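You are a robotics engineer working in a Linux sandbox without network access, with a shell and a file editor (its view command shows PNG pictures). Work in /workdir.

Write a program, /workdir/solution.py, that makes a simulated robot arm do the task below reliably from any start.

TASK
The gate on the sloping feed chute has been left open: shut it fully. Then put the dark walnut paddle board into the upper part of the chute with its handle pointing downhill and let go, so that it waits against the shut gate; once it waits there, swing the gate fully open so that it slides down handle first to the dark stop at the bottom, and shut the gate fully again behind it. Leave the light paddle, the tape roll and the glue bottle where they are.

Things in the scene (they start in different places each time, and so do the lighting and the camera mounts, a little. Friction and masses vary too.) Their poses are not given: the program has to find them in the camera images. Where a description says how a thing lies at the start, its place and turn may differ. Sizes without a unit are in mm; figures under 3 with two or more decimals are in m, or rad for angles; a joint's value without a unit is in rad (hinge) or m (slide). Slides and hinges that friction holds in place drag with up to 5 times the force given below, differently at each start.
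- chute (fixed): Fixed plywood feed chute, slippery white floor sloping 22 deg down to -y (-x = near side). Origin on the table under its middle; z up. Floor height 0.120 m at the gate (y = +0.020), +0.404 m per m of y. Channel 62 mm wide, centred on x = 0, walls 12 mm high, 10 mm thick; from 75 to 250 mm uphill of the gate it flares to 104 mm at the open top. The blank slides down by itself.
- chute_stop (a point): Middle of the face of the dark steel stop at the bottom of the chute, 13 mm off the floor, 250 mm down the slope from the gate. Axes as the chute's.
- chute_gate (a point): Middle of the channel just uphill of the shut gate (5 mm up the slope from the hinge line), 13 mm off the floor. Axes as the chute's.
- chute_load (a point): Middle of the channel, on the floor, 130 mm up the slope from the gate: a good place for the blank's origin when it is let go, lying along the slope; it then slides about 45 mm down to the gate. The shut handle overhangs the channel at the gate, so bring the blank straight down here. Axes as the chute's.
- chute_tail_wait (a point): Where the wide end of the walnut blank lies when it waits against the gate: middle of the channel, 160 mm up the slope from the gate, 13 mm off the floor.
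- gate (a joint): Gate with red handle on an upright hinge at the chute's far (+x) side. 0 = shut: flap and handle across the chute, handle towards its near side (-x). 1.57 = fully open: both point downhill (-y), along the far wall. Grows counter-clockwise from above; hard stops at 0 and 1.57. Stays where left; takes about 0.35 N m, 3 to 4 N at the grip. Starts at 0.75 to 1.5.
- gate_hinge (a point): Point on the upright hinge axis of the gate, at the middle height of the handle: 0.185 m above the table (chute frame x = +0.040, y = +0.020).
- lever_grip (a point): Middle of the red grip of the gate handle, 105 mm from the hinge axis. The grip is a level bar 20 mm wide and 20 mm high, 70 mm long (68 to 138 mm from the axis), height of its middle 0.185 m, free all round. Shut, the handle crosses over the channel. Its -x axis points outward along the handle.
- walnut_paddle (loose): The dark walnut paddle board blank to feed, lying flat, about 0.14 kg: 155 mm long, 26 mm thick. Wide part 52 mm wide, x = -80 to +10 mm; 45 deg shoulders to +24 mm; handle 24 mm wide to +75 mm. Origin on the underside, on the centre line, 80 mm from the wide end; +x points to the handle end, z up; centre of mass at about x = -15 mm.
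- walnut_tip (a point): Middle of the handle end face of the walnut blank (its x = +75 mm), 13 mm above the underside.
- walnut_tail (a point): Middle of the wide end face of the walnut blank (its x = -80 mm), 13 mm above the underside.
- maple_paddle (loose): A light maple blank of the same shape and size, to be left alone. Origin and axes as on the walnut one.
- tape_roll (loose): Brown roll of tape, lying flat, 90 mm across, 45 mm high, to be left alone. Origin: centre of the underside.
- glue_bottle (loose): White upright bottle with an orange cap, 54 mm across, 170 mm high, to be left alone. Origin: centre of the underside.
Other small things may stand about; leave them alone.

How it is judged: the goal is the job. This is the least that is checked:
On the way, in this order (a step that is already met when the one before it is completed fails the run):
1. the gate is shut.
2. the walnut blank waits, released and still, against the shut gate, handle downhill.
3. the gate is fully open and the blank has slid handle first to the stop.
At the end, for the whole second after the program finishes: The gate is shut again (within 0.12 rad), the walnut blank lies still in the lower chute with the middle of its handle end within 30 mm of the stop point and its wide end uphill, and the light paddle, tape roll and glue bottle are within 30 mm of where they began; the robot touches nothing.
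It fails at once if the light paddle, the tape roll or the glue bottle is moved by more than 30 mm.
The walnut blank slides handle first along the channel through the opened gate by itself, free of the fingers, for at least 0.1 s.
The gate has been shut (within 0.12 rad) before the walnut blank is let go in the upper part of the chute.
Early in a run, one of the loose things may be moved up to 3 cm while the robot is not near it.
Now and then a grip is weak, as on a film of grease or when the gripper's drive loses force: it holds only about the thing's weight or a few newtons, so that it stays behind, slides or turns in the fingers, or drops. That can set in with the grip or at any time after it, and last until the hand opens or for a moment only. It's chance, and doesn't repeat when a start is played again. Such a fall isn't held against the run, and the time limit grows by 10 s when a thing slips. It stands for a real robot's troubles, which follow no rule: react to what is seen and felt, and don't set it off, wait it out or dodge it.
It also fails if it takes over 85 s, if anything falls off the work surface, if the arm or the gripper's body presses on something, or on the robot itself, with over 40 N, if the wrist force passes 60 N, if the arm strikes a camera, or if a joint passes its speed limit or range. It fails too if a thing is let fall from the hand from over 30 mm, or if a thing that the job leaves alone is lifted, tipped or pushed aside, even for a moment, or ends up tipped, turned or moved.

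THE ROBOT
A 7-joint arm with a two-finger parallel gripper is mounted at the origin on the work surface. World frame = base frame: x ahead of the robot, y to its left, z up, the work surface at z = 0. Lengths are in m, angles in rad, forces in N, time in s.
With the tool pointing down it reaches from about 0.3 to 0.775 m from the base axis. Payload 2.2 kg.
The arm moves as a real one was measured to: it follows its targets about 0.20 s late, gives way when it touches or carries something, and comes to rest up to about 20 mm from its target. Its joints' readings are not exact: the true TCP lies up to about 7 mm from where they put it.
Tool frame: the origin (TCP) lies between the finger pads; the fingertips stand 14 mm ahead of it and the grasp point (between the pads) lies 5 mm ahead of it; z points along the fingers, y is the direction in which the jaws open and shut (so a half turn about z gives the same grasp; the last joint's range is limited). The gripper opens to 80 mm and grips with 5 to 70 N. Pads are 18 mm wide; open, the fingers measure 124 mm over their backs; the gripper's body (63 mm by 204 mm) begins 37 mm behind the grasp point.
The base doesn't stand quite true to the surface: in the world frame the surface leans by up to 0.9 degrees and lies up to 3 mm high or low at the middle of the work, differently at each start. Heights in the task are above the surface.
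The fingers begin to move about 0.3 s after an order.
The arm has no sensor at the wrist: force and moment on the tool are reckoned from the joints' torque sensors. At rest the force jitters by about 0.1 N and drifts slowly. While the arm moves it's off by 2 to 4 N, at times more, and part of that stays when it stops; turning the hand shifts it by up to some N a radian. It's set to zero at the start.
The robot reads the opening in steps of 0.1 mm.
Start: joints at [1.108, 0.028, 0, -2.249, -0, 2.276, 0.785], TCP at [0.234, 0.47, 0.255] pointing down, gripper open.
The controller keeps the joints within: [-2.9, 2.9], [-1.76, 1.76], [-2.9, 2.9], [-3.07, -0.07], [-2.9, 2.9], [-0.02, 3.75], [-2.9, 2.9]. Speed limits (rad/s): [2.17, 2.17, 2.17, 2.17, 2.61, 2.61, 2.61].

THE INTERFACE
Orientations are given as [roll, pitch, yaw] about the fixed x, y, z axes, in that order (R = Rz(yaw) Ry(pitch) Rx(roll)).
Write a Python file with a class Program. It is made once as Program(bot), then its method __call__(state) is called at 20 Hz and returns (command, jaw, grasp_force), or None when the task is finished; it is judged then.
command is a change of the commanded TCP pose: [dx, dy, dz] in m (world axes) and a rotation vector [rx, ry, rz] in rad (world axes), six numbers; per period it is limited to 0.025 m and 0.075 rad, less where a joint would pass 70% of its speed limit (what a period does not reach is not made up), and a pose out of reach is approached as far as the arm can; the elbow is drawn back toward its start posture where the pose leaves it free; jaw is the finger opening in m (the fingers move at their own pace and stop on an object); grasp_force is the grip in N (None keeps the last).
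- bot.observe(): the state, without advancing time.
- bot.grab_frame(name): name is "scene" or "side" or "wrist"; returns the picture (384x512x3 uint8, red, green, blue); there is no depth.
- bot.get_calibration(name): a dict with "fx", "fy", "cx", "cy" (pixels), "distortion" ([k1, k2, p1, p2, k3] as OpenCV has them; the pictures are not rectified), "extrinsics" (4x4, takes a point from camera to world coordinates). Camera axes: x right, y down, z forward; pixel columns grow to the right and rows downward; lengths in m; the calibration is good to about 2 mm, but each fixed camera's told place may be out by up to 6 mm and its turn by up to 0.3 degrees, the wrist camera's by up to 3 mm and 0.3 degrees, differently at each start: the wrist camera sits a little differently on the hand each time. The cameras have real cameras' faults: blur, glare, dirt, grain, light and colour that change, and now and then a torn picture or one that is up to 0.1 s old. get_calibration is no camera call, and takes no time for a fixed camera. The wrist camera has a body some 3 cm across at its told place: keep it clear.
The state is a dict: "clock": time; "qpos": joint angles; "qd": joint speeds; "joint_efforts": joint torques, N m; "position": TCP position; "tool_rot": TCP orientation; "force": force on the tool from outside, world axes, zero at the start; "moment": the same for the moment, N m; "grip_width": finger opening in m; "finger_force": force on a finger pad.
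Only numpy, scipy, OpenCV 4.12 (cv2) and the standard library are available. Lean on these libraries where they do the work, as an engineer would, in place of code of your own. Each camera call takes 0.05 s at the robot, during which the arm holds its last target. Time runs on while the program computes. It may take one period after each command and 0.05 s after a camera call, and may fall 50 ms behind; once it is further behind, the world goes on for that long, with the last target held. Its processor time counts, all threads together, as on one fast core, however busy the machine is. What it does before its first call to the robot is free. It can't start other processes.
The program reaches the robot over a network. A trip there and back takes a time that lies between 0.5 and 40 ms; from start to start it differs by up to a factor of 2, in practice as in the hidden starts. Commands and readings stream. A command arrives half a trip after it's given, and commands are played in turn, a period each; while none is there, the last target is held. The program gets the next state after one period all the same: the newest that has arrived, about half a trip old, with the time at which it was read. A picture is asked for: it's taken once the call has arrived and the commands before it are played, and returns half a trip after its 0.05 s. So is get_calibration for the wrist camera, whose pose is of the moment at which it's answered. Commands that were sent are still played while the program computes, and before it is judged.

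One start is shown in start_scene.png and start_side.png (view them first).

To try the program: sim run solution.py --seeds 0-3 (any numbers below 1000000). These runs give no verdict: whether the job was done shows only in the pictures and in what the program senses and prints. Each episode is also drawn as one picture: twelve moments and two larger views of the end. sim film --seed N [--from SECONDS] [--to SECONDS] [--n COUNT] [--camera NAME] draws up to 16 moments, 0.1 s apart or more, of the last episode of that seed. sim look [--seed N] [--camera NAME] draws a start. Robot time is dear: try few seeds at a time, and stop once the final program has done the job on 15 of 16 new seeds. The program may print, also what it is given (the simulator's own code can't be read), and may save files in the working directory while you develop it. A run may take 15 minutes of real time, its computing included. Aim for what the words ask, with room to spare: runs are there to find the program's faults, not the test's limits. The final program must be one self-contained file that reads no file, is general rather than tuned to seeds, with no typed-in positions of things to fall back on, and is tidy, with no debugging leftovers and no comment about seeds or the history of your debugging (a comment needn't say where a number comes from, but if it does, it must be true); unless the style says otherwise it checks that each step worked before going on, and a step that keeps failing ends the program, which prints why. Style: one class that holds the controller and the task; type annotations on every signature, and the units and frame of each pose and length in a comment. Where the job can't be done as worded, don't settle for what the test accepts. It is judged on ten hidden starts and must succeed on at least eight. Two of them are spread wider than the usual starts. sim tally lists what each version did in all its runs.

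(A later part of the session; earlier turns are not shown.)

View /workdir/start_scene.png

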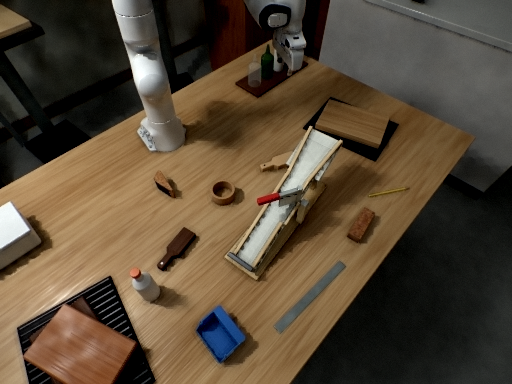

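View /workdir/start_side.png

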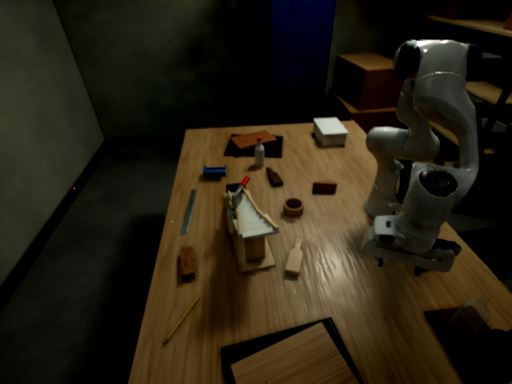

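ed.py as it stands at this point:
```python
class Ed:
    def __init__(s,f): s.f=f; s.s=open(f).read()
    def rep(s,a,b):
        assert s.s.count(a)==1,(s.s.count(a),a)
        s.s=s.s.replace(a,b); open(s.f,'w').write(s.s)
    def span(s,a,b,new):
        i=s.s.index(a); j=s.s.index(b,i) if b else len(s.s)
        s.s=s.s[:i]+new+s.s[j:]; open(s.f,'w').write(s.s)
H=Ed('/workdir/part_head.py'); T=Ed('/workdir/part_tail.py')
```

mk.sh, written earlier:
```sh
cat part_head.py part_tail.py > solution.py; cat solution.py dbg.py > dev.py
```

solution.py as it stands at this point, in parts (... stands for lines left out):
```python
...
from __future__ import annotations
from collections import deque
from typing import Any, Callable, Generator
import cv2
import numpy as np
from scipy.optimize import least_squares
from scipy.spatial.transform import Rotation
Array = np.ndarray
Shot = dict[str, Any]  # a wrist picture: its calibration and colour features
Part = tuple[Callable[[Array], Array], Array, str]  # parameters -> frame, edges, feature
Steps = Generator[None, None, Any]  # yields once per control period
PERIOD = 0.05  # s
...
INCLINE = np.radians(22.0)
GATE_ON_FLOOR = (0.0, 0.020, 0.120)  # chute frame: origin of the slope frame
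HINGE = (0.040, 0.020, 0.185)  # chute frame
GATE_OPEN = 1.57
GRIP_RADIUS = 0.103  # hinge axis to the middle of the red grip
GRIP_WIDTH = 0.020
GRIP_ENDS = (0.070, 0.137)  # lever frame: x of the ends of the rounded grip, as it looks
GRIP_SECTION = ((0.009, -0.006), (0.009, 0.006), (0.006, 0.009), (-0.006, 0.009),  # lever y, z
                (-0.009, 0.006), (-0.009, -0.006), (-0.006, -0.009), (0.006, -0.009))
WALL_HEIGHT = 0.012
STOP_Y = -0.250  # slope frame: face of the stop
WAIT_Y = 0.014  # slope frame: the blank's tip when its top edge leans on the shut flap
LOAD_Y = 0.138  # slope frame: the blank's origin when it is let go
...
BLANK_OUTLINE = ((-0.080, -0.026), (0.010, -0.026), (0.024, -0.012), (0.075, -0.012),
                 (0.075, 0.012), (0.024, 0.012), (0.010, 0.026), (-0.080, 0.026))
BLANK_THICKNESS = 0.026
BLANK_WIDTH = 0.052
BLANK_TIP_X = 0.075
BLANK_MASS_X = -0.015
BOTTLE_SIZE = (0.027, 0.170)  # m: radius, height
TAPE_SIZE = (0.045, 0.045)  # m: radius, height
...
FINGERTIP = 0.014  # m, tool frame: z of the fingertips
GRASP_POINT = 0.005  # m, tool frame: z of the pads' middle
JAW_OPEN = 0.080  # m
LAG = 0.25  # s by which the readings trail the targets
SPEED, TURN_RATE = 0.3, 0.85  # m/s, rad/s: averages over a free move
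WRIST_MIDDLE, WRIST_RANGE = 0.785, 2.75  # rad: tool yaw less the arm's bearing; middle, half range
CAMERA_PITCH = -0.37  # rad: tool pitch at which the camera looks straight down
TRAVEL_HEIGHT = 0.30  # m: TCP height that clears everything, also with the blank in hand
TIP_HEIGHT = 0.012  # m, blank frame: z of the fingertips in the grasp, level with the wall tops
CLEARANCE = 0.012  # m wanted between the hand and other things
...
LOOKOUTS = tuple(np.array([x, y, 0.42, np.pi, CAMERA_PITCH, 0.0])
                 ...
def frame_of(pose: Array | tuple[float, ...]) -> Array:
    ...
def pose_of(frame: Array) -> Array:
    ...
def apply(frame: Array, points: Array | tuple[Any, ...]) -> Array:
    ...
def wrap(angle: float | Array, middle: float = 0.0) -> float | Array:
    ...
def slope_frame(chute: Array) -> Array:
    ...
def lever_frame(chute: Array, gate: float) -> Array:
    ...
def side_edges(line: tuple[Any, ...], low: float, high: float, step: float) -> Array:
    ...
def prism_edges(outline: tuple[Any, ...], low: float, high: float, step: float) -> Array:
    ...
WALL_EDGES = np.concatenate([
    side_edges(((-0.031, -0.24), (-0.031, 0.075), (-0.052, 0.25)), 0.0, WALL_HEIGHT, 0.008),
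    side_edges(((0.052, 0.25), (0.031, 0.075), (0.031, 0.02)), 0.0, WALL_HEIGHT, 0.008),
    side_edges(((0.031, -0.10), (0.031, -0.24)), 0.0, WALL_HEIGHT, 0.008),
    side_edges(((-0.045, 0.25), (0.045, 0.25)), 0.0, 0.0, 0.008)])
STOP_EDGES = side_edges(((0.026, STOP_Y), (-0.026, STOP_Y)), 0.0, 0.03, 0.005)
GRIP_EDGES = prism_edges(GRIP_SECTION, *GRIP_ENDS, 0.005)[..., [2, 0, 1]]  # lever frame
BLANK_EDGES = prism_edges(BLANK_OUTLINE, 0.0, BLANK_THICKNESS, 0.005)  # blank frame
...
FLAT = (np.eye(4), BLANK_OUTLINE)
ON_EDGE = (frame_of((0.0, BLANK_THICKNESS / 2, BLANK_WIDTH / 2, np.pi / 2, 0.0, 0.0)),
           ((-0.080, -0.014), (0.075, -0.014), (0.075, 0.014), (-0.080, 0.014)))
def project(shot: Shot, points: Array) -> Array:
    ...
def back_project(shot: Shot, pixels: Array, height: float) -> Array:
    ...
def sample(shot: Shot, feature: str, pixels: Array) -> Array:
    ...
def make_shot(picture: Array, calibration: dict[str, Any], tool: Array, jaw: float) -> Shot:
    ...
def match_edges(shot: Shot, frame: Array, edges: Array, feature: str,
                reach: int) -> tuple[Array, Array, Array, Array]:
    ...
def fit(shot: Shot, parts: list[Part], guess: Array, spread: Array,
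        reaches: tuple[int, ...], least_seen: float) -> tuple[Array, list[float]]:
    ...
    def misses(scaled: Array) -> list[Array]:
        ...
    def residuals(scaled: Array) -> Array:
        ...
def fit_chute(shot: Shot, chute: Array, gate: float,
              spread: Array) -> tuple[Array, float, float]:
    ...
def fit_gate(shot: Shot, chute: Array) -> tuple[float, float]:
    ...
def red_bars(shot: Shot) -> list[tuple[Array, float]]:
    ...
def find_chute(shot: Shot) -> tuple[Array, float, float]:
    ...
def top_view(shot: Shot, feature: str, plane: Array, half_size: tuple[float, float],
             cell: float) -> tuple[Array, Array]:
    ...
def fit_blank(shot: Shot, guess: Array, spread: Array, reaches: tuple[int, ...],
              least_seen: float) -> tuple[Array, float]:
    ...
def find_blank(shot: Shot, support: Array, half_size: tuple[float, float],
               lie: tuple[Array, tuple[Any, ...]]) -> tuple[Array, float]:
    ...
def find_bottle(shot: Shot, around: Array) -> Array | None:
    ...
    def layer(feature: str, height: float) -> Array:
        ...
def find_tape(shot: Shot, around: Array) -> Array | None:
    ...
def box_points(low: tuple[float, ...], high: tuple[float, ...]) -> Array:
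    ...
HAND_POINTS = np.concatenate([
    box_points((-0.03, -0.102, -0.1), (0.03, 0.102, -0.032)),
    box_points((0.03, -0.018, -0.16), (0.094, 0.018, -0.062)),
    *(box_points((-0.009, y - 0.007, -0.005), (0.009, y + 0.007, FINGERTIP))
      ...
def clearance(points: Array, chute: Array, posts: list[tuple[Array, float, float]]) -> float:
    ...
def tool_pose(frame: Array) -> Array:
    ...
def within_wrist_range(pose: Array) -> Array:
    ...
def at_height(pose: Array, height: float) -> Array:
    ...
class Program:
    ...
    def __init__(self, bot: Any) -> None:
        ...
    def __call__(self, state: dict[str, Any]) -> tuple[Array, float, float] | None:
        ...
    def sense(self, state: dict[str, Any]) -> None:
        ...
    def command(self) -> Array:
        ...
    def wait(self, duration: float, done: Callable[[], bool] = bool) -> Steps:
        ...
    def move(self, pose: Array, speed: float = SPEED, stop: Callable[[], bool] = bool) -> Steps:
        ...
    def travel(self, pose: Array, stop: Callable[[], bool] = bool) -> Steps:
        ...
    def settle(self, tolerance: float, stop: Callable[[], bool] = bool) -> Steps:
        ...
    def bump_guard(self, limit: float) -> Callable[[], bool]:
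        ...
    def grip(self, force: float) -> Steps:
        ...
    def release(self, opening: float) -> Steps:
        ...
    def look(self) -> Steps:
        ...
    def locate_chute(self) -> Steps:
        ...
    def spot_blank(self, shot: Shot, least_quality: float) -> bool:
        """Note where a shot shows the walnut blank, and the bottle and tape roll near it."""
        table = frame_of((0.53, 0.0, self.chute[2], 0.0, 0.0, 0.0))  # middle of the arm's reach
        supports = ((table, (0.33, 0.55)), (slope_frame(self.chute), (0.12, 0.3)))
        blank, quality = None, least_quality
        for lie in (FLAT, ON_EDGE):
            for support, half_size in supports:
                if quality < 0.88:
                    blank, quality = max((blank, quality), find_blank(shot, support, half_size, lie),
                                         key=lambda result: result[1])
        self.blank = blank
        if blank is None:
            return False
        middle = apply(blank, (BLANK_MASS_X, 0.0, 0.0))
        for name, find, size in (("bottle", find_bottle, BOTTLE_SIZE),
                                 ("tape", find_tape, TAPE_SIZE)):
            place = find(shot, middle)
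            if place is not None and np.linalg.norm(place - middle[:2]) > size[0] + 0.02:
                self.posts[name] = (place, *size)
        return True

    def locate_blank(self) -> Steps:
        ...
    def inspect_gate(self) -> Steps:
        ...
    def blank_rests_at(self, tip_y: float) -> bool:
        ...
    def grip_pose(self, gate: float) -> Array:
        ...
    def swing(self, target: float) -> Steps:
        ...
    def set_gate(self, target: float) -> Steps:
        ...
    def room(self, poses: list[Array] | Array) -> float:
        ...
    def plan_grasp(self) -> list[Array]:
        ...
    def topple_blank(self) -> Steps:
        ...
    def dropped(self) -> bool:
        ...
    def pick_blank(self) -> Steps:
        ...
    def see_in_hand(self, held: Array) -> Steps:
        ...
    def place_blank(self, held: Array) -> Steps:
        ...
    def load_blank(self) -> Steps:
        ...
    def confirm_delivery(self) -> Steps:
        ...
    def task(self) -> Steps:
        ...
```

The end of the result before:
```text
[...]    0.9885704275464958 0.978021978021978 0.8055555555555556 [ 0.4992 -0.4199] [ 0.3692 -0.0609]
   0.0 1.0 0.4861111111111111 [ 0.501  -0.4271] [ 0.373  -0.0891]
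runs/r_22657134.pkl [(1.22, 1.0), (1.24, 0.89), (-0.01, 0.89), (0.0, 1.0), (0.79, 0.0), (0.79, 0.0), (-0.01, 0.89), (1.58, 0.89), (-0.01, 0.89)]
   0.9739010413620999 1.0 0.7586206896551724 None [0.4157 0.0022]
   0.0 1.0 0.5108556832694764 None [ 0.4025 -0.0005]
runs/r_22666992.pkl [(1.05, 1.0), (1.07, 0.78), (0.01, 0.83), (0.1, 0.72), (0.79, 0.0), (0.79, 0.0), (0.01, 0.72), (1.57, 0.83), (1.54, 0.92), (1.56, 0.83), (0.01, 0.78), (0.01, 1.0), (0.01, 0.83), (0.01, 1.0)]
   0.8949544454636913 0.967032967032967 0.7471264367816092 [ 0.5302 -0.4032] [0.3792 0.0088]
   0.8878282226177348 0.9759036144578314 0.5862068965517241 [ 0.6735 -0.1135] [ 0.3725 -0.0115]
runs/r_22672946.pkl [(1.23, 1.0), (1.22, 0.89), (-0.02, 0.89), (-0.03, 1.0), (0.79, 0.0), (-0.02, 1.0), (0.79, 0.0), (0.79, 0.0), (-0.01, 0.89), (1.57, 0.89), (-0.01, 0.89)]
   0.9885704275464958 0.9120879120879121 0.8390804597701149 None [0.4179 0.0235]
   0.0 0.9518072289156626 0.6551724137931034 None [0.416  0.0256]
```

```bash
cd /workdir; python3 - <<'E'
from ed import *
T.rep('''            if place is not None and np.linalg.norm(place - middle[:2]) > size[0] + 0.02:
''','''            if place is not None and clearance(np.r_[place, 0.0][None], self.chute,
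                                               [(middle[:2], 0.02, 1.0)]) > 0.8 * size[0]:
''')
E
sh mk.sh; mv runs/* old/; time sim run drop.py --seeds 3,5,101,163; for f in runs/*.txt; do echo $f; grep -E "FORCED|shot|blank|plan" $f | grep -v "> " | cut -c1-150 | uniq -w 10; done
```

```text
seed 3: ran (85.34 s, 4.79 s of it while the program computed)
  peaks (forces smoothed over 0.04 s; joint_speed as a share of its limit): {'wrist_N': 13.86, 'joint_speed': 0.68}
  printed:
    /workdir/runs/r_22922680
seed 5: stopped at 33.03 s: the arm or the gripper's body pressed on something with over 40 N (33.03 s, 0.91 s of it while the program computed)
  peaks (forces smoothed over 0.04 s; joint_speed as a share of its limit): {'wrist_N': 13.26, 'joint_speed': 0.7}
seed 101: ran (84.73 s, 3.17 s of it while the program computed)
  peaks (forces smoothed over 0.04 s; joint_speed as a share of its limit): {'wrist_N': 14.09, 'joint_speed': 0.68}
  printed:
    Giving up after 83.2 s: test over: loaded
    /workdir/runs/r_22921973
seed 163: ran (78.72 s, 2.27 s of it while the program computed)
  peaks (forces smoothed over 0.04 s; joint_speed as a share of its limit): {'wrist_N': 13.73, 'joint_speed': 0.61}
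  printed:
    Giving up after 77.2 s: test over: loaded
    /workdir/runs/r_22912314
seed 3 drawn, picture: /workdir/pics/film_16_3.png
seed 5 drawn, picture: /workdir/pics/film_16_5.png
seed 101 drawn, picture: /workdir/pics/film_16_101.png
seed 163 drawn, picture: /workdir/pics/film_16_163.png
4 run
runs/r_22912314.txt
3.1 shot 0
3.1   blank [ 0.5117 -0.0914  0.0023 -0.0009  0.0007 -1.7759] 0.93 d [-0.0039  0.0011  0.0002 -0.0009  0.0007 -0.0306]
5.7 shot 1
12.4 shot 2
15.0 shot 3
15.0   blank [ 0.5187 -0.1278  0.0009  0.0001  0.0006 -1.7775] 1.0 d [-0.0029  0.0032  0.0008  0.0001  0.0006 -0.0322]
15.0 plan [ 0.0021 -0.0025  0.0274  2.9616 -0.3    -3.1416] side [0. 0.] {'tape': [0.368, 0.025]}
17.4 shot 4
17.4   blank [ 0.5191 -0.1202 -0.001   0.0004  0.0061 -1.7639] 0.96 d [-0.0075 -0.0011 -0.0019  0.0003  0.0055  0.0136]
17.4 plan [ 0.0021 -0.0025  0.0274  2.9616 -0.3    -3.1416] side [0. 0.] {'tape': [0.368, 0.033]}
21.4 < pick_blank [-0.0062  0.      0.0257  2.9426  0.3047  3.0926] w 0.053 f [1.1 0.5 1.8] err [ 0.0071 -0.0027 -0.0228 -0.0144  0.0003  0.0078] gate
22.9 FORCED DROP at [ 0.5265 -0.106   0.2976  2.9435 -0.3237  1.3993]
23.0 FORCED DROP at [ 0.5376 -0.0874  0.2982  2.9419 -0.3535  1.4125]
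23.3 < place_blank  w 0.0623 f [-0.2  0.2  3.2] err [0. 0. 0. 0. 0. 0.] gate -0.0023
26.3 shot 5
26.3   blank [ 0.6812  0.0549  0.1553 -0.0456  0.3781 -1.7447] 0.0 d [-0.0076  0.005  -0.0004 -0.0022  0.0015 -0.1095]
29.0 shot 6
29.0   blank [ 0.524   0.1372  0.0014 -0.0001  0.0006  1.7424] 1.0 d [ 0.0015 -0.0043  0.0014 -0.0001  0.0006 -0.0029]
29.0 plan [-0.0109  0.      0.0254 -3.1416 -0.3     3.1416] side [-0.03    0.0017] {'tape': [0.371, 0.038]}
31.3 shot 7
31.3   blank [0.5176 0.1418 0.0003 0.0011 0.0019 1.7532] 0.9 d [ 0.0056  0.0056 -0.0011  0.0012  0.0013  0.0108]
31.3 plan [-0.002   0.      0.026  -3.1416  0.      3.1416] side [-0.03    0.0017] {'tape': [0.364, 0.043]}
36.6 < pick_blank [-0.0019  0.      0.0253  3.1307  0.0005 -3.1415] w 0.0517 f [-0.2 -4.2  1.8] err [ 0.0189  0.0003 -0.0069 -0.0046  0.0043  0.0052] 
39.0 FORCED DROP at [ 0.5221  0.1313  0.3015  3.1354 -0.0593 -0.7282]
39.1 FORCED DROP at [ 0.5289  0.1299  0.3017  3.1366 -0.0711 -0.6237]
39.4 < place_blank  w 0.0609 f [ 0.3 -2.3  2.3] err [0. 0. 0. 0. 0. 0.] gate -0.003
41.1 shot 8
41.1   blank [ 0.6782  0.0386  0.1496 -0.0442  0.377  -1.7427] 0.0 d [ 0.0098  0.003   0.0004 -0.0016  0.0003 -0.1077]
44.5 shot 9
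44.5   blank [ 0.5142 -0.0061  0.0013 -0.      0.0004  1.2002] 1.0 d [ 0.005  -0.0026  0.0012 -0.      0.0004 -0.0215]
44.5 plan [-0.05   -0.      0.026   3.1416  0.      3.1416] side [0. 0.] {'tape': [0.373, 0.034]}
46.8 shot 10
46.8   blank [ 0.5092 -0.0002 -0.0018 -0.001   0.0116  1.2093] 1.0 d [ 0.0037  0.0068 -0.003  -0.001   0.0112  0.0091]
46.8 plan [-0.05   -0.      0.026   3.1416  0.      3.1416] side [-0.03    0.0017] {'tape': [0.368, 0.04]}
52.2 < pick_blank [-0.0497  0.      0.0249  3.1313  0.0022  3.1391] w 0.0518 f [-2.3 -2.3  1.1] err [ 0.0204 -0.0017 -0.0075 -0.0029 -0.002  -0.0012] 
53.8 FORCED DROP at [ 0.4612 -0.0432  0.2999  3.1531 -0.0212 -1.8654]
53.9 FORCED DROP at [ 0.4619 -0.042   0.2998  3.1526 -0.0214 -1.8475]
54.0 FORCED DROP at [ 0.4641 -0.0392  0.2998  3.1522 -0.0219 -1.805 ]
54.3 < place_blank  w 0.0611 f [-1.7 -2.7  1.4] err [0. 0. 0. 0. 0. 0.] gate -0.01
57.1 shot 11
57.1   blank [ 0.6784  0.0391  0.1498 -0.0445  0.3771 -1.7424] 0.0 d [ 0.0092  0.0031  0.0004 -0.0019  0.0004 -0.1074]
59.7 shot 12
59.7   blank [ 0.4804  0.0233  0.0012 -0.0001  0.0006  2.2932] 1.0 d [ 0.0023 -0.0025  0.0012 -0.0001  0.0006  0.0243]
59.7 plan [-0.002   0.      0.026  -3.1416  0.     -3.1416] side [0. 0.] {'tape': [0.37, 0.034]}
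61.8 shot 13
61.8   blank [0.4761 0.026  0.0002 0.0004 0.0111 2.2981] 0.99 d [ 0.0048  0.0015 -0.001   0.0004  0.0105  0.005 ]
61.8 plan [-0.015   0.      0.026   3.1416  0.      3.1416] side [0. 0.] {'tape': [0.366, 0.037]}
65.8 < pick_blank [-0.0164  0.      0.0251 -3.1389 -0.0031  3.1384] w 0.0517 f [-0.3 -3.9 -0.3] err [ 0.0056 -0.0006 -0.023   0.0113 -0.0044 -0.0029] 
71.0 shot 14
71.0   blank [ 0.6837  0.0914  0.2037 -0.0172  0.4006 -1.6192] 0.94 d [ 0.0035  0.0004 -0.0036 -0.0013  0.0234  0.0012]
73.7 < place_blank  w 0.0609 f [-0.7 -1.5  5.5] err [ 0.0006 -0.0001  0.0003 -0.0038  0.0002  0.0009] gate -0.0051
77.2 shot 15
77.2   blank [ 0.676   0.0508  0.1514 -0.0012  0.3751 -1.6324] 0.86 d [-0.0021  0.0001 -0.0024  0.0007 -0.0038 -0.0052]
runs/r_22921973.txt
3.1 shot 0
3.1   blank [ 0.5032 -0.2089  0.003  -0.001   0.0009 -1.703 ] 0.97 d [ 0.0041 -0.0011  0.0005 -0.001   0.0009  0.0423]
5.7 shot 1
12.6 shot 2
15.2 shot 3
15.2   blank [ 0.478  -0.2183  0.0026  0.0024  0.0003 -1.7032] 1.0 d [ 0.0036 -0.0014 -0.0005  0.0024  0.0003  0.0422]
15.2 plan [-0.03    0.      0.026   3.1416  0.      3.1416] side [0. 0.] {'bottle': [0.565, -0.279], 'tape': [0.415, 0.046]}
17.4 shot 4
17.4   blank [ 0.4798 -0.211  -0.001   0.0025  0.0027 -1.6879] 1.0 d [-0.0075  0.0008 -0.0036  0.0002  0.0025  0.0152]
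17.4 plan [-0.03    0.      0.026   3.1416  0.      3.1416] side [0. 0.] {'bottle': [0.567, -0.272], 'tape': [0.417, 0.053]}
22.0 < pick_blank  w 0.08 f [-2.5 -0.6  0.2] err [ 0.0077 -0.0021 -0.0218 -0.017  -0.0035 -0.0063] gate -0.018
24.3 shot 5
24.3   blank [ 0.4814 -0.2188  0.0031 -0.     -0.0001 -1.7039] 1.0 d [-0.0014  0.0012 -0.     -0.     -0.0001  0.0415]
24.3 plan [-0.03    0.      0.026   3.1416  0.      3.1416] side [0. 0.] {'bottle': [0.567, -0.272], 'tape': [0.417, 0.053]}
26.5 shot 6
26.5   blank [ 0.4833 -0.2119 -0.001  -0.0003  0.0016 -1.6946] 1.0 d [-0.0072  0.001  -0.0041 -0.0003  0.0016  0.0093]
26.5 plan [-0.03   -0.      0.026  -3.1416  0.      3.1416] side [0. 0.] {'bottle': [0.569, -0.265], 'tape': [0.419, 0.06]}
30.5 < pick_blank [-0.0296  0.      0.0254  3.141  -0.001   3.1415] w 0.0517 f [-2.9  1.3 -2.6] err [ 0.0049 -0.0018 -0.0233 -0.0106  0.0036  0.0002] 
30.7 FORCED DROP at [ 0.4948 -0.185   0.0385  3.1256  0.0037  1.4473]
30.8 FORCED DROP at [ 0.4958 -0.1854  0.0449  3.1264  0.0037  1.4474]
31.1 < place_blank  w 0.0609 f [-1.8  0.1 -1.4] err [0. 0. 0. 0. 0. 0.] gate -0.018
34.5 shot 7
34.5   blank [ 0.6196  0.1769  0.1517  0.0382  0.3706 -1.28  ] 0.0 d [ 0.0099 -0.003   0.0003  0.0015  0.0025  0.1105]
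36.6 shot 8
36.6   blank [ 0.502  -0.2166  0.0027 -0.0004  0.0014 -1.7291] 0.98 d [ 0.007  -0.0018 -0.0004 -0.0004  0.0014  0.0163]
36.6 plan [-0.03    0.      0.026   3.1416  0.      3.1416] side [0. 0.] {'bottle': [0.564, -0.277], 'tape': [0.416, 0.046]}
40.0 shot 9
40.0   blank [ 0.5025 -0.2185 -0.0005 -0.0007  0.0048 -1.7234] 0.98 d [ 0.0018  0.0009 -0.0032 -0.0003  0.0034  0.0057]
40.0 plan [-0.03    0.      0.026   3.1416  0.      3.1416] side [0. 0.] {'bottle': [0.565, -0.279], 'tape': [0.417, 0.044]}
44.0 < pick_blank [-0.0299  0.      0.025   3.1386  0.0079 -3.1338] w 0.0517 f [-1.8  0.6 -2.4] err [ 0.0051 -0.0017 -0.0232 -0.0124 -0.0019  0.0095] 
45.3 FORCED DROP at [ 0.5125 -0.1855  0.2972  3.1238 -0.0182  1.4304]
45.4 FORCED DROP at [ 0.513  -0.1822  0.2968  3.1271 -0.0191  1.434 ]
45.5 FORCED DROP at [ 0.516  -0.1705  0.2964  3.1316 -0.0217  1.4461]
45.8 < place_blank  w 0.0609 f [-2.6 -0.2 -0.3] err [0. 0. 0. 0. 0. 0.] gate -0.016
48.5 shot 10
48.5   blank [ 0.6197  0.1767  0.151   0.0405  0.37   -1.2739] 0.0 d [ 0.0104 -0.003  -0.0003  0.0016  0.0021  0.1162]
50.6 shot 11
50.6   blank [ 0.5443 -0.0821  0.0037 -0.0012  0.001  -1.5787] 1.0 d [ 0.0021 -0.0007  0.0006 -0.0012  0.001  -0.0079]
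50.6 plan [ 0.0021 -0.0025  0.0274  2.9616 -0.3     3.1416] side [0. 0.] {'bottle': [0.564, -0.277], 'tape': [0.414, 0.047]}
54.9 shot 12
54.9   blank [ 0.5411 -0.0839 -0.0009 -0.0009  0.0005 -1.5694] 1.0 d [ 0.0018 -0.0032 -0.0046  0.0003 -0.0005  0.0093]
54.9 plan [ 0.0021 -0.0025  0.0274  2.9616 -0.3     3.1416] side [0. 0.] {'bottle': [0.561, -0.279], 'tape': [0.411, 0.045]}
59.1 < pick_blank [-0.0058  0.      0.0259  2.9422  0.3044  3.0952] w 0.0525 f [-1.6  1.1 -1.6] err [ 0.0061 -0.0021 -0.0233 -0.0121  0.002   0.0092] 
60.0 FORCED DROP at [ 0.5523 -0.0877  0.2432  2.9383 -0.3048  1.585 ]
60.1 FORCED DROP at [ 0.5503 -0.0874  0.2576  2.9379 -0.3037  1.5846]
60.2 FORCED DROP at [ 0.547  -0.087   0.2806  2.9368 -0.3016  1.5834]
60.5 < place_blank  w 0.0617 f [-2.  -1.2 -0.6] err [0. 0. 0. 0. 0. 0.] gate -0.0192
63.3 shot 13
63.3   blank [ 0.6195  0.177   0.1517  0.0379  0.3708 -1.2813] 0.0 d [ 0.0098 -0.0031  0.0002  0.0017  0.0026  0.1093]
66.9 shot 14
66.9   blank [ 0.5735 -0.098   0.0035  0.      0.0004 -1.1212] 0.9 d [ 0.0023 -0.0024  0.0004  0.      0.0004  0.1005]
66.9 plan [-0.0259 -0.0025  0.0274  2.9616 -0.3     3.1416] side [0. 0.] {'bottle': [0.561, -0.279], 'tape': [0.421, 0.036]}
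69.2 shot 15
69.2   blank [ 0.569  -0.0902  0.0009 -0.0054 -0.0054 -1.112 ] 0.83 d [-0.0089 -0.0007 -0.0026 -0.0054 -0.0058  0.0093]
69.2 plan [-0.0109 -0.0025  0.0274  2.9616 -0.3    -3.1416] side [0. 0.] {'bottle': [0.557, -0.271], 'tape': [0.416, 0.043]}
73.4 < pick_blank [-0.0191  0.      0.0229  2.9391  0.302   3.0805] w 0.0524 f [-5.8  0.9 -1.5] err [ 0.0028 -0.0015 -0.0247 -0.0132 -0.0014  0.005 ] 
76.8 shot 16
76.8   blank [ 0.6123  0.2321  0.2065 -0.018   0.3431 -1.4032] 1.0 d [-0.0022 -0.0024 -0.0032  0.001  -0.0235  0.0026]
79.7 < place_blank  w 0.0616 f [0.1 1.3 0.2] err [ 0.0025 -0.0008  0.001  -0.0107  0.0016  0.0007] gate -0.016
83.2 shot 17
83.2   blank [ 0.6228  0.1891  0.1528 -0.0057  0.3651 -1.3993] 0.72 d [-0.0011  0.0022 -0.0028  0.0007 -0.0047 -0.0007]
runs/r_22922680.txt
3.1 shot 0
3.1   blank [ 0.5107 -0.2353  0.0036  0.001   0.0012 -2.0429] 0.98 d [-0.0001  0.0008 -0.0014  0.001   0.0012  0.0515]
5.7 shot 1
12.5 shot 2
14.8 shot 3
14.8   blank [ 0.5264 -0.2574  0.0014 -0.0007  0.0005 -2.0425] 0.94 d [-0.0029 -0.0001  0.     -0.0007  0.0005  0.0519]
14.8 plan [-0.015   0.      0.026   3.1416  0.      3.1416] side [0. 0.] {'bottle': [0.538, -0.374], 'tape': [0.421, 0.004]}
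17.0 shot 4
17.0   blank [ 0.5319 -0.2476 -0.0007 -0.0007  0.002  -2.0349] 1.0 d [-0.0112  0.0004 -0.0021 -0.      0.0015  0.0077]
17.0 plan [-0.015   0.      0.026  -3.1416  0.      3.1416] side [0. 0.] {'bottle': [0.544, -0.364], 'tape': [0.427, 0.014]}
21.2 < pick_blank [-0.0152  0.      0.0254  3.141   0.0008  3.1404] w 0.0517 f [-0.5 -1.4 -3. ] err [ 0.0054 -0.0022 -0.0223 -0.0125 -0.0006 -0.0005] 
21.7 FORCED DROP at [ 0.5506 -0.2389  0.0753  3.1273 -0.0049  1.1067]
21.8 FORCED DROP at [ 0.5516 -0.2392  0.0877  3.1281 -0.0056  1.1068]
21.9 FORCED DROP at [ 0.5531 -0.2394  0.1185  3.1287 -0.0073  1.1072]
22.1 < place_blank  w 0.0609 f [-0.2 -0.7 -1.7] err [0. 0. 0. 0. 0. 0.] gate -0.0155
24.6 shot 5
24.6   blank [ 0.6323  0.1475  0.1574  0.0559  0.3789 -1.338 ] 0.0 d [-0.0083 -0.0044  0.      0.0019  0.0018  0.1185]
27.2 shot 6
27.2   blank [ 0.5502 -0.2707  0.0024 -0.0001  0.0003 -1.9871] 0.91 d [-0.0041 -0.0013  0.001  -0.0001  0.0003 -0.0673]
27.2 plan [-0.015   0.      0.026   3.1416  0.      3.1416] side [0. 0.] {'bottle': [0.536, -0.372], 'tape': [0.422, 0.005]}
29.4 shot 7
29.4   blank [ 0.5551 -0.2607 -0.0006  0.0006  0.0035 -1.9726] 0.93 d [-0.0111  0.0004 -0.003   0.0006  0.0032  0.0146]
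29.4 plan [-0.015  -0.      0.026   3.1416  0.      3.1416] side [0. 0.] {'bottle': [0.541, -0.362], 'tape': [0.427, 0.015]}
33.8 < pick_blank [-0.0149  0.      0.0253 -3.1414 -0.0029 -3.1405] w 0.0518 f [-4.3  0.2 -4.9] err [ 0.002  -0.0023 -0.0249 -0.0028  0.0044  0.0024] 
35.5 FORCED DROP at [ 0.5878 -0.1615  0.2934  3.1388 -0.0721  1.2794]
35.6 FORCED DROP at [ 0.5907 -0.144   0.2936  3.1404 -0.0863  1.2984]
35.7 FORCED DROP at [ 0.5961 -0.1067  0.2945  3.1428 -0.1161  1.3386]
36.0 < place_blank  w 0.0611 f [-0.4 -1.6 -2.2] err [0. 0. 0. 0. 0. 0.] gate -0.0123
38.7 shot 8
38.7   blank [ 0.6325  0.1473  0.1574  0.0568  0.3787 -1.335 ] 0.0 d [-0.0081 -0.0042  0.      0.0018  0.0019  0.1213]
40.8 shot 9
40.8   blank [0.4    0.5358 0.0008 0.0003 0.0005 1.79  ] 0.55 d [ 0.0065  0.0039 -0.0006  0.0003  0.0005  0.0447]
43.8 shot 10
43.8   blank [ 0.3954  0.5416  0.0007  0.0001 -0.0001 -1.5598] 0.48 d [-0.0016  0.0004 -0.0007  0.0001 -0.0001  0.011 ]
46.0 shot 11
46.0   blank [ 0.3958  0.5452  0.0008 -0.0005 -0.0007  1.7858] 0.58 d [ 0.0009  0.0041 -0.0006 -0.0005 -0.0007  0.0405]
52.5 shot 12
52.5   blank [ 0.4017  0.5419  0.0013 -0.0001  0.0001 -1.6469] 0.45 d [-0.003   0.0062 -0.0001 -0.0001  0.0001  0.0984]
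52.5 plan [-0.05   -0.      0.026   3.1416  0.      3.1416] side [0. 0.] {'bottle': [0.541, -0.362], 'tape': [0.623, 0.501]}
59.5 shot 13
59.5   blank [ 0.6363  0.5175 -0.0059  0.0017  0.0017 -2.9041] 0.33 d [ 0.0067 -0.0054 -0.0063  0.0015  0.003  -0.001 ]
59.5 < pick_blank  w 0.08 f [-0.8 -3.  -2.3] err [-0.0579 -0.0496 -0.018   0.0013 -0.0142 -0.0013] gate -0.0132
61.6 shot 14
61.6   blank [ 0.5196  0.5001  0.0002  0.0017 -0.0006 -2.936 ] 0.54 d [-0.0104 -0.0034 -0.0012  0.0017 -0.0006  0.0311]
67.0 < topple_blank  w 0.08 f [ 0.  -1.2 -2.7] err [ 0.0342  0.0085 -0.0025  0.0205 -0.0121  0.013 ] gate -0.0132
72.6 shot 15
72.6   blank [ 0.5435  0.4977  0.0007  0.0016 -0.0005 -2.939 ] 0.41 d [-0.0088 -0.0012 -0.0006  0.0016 -0.0005  0.028 ]
77.9 shot 16
77.9   blank [ 0.467   0.4825  0.002  -0.0004 -0.      0.0258] 0.57 d [-0.003   0.0125  0.0006 -0.0004 -0.      0.0258]
80.1 shot 17
80.1   blank [ 0.3938  0.5434  0.0006  0.0001 -0.0005  1.8007] 0.73 d [ 0.0035  0.0006 -0.0008  0.0001 -0.0005  0.0554]
82.4 shot 18
82.4   blank [ 0.5317  0.5024  0.0009 -0.0006 -0.0003 -2.9255] 0.65 d [ 0.0029 -0.0029 -0.0005 -0.0006 -0.0003  0.0415]

real	1m34.211s
user	0m0.032s
sys	0m0.010s
```

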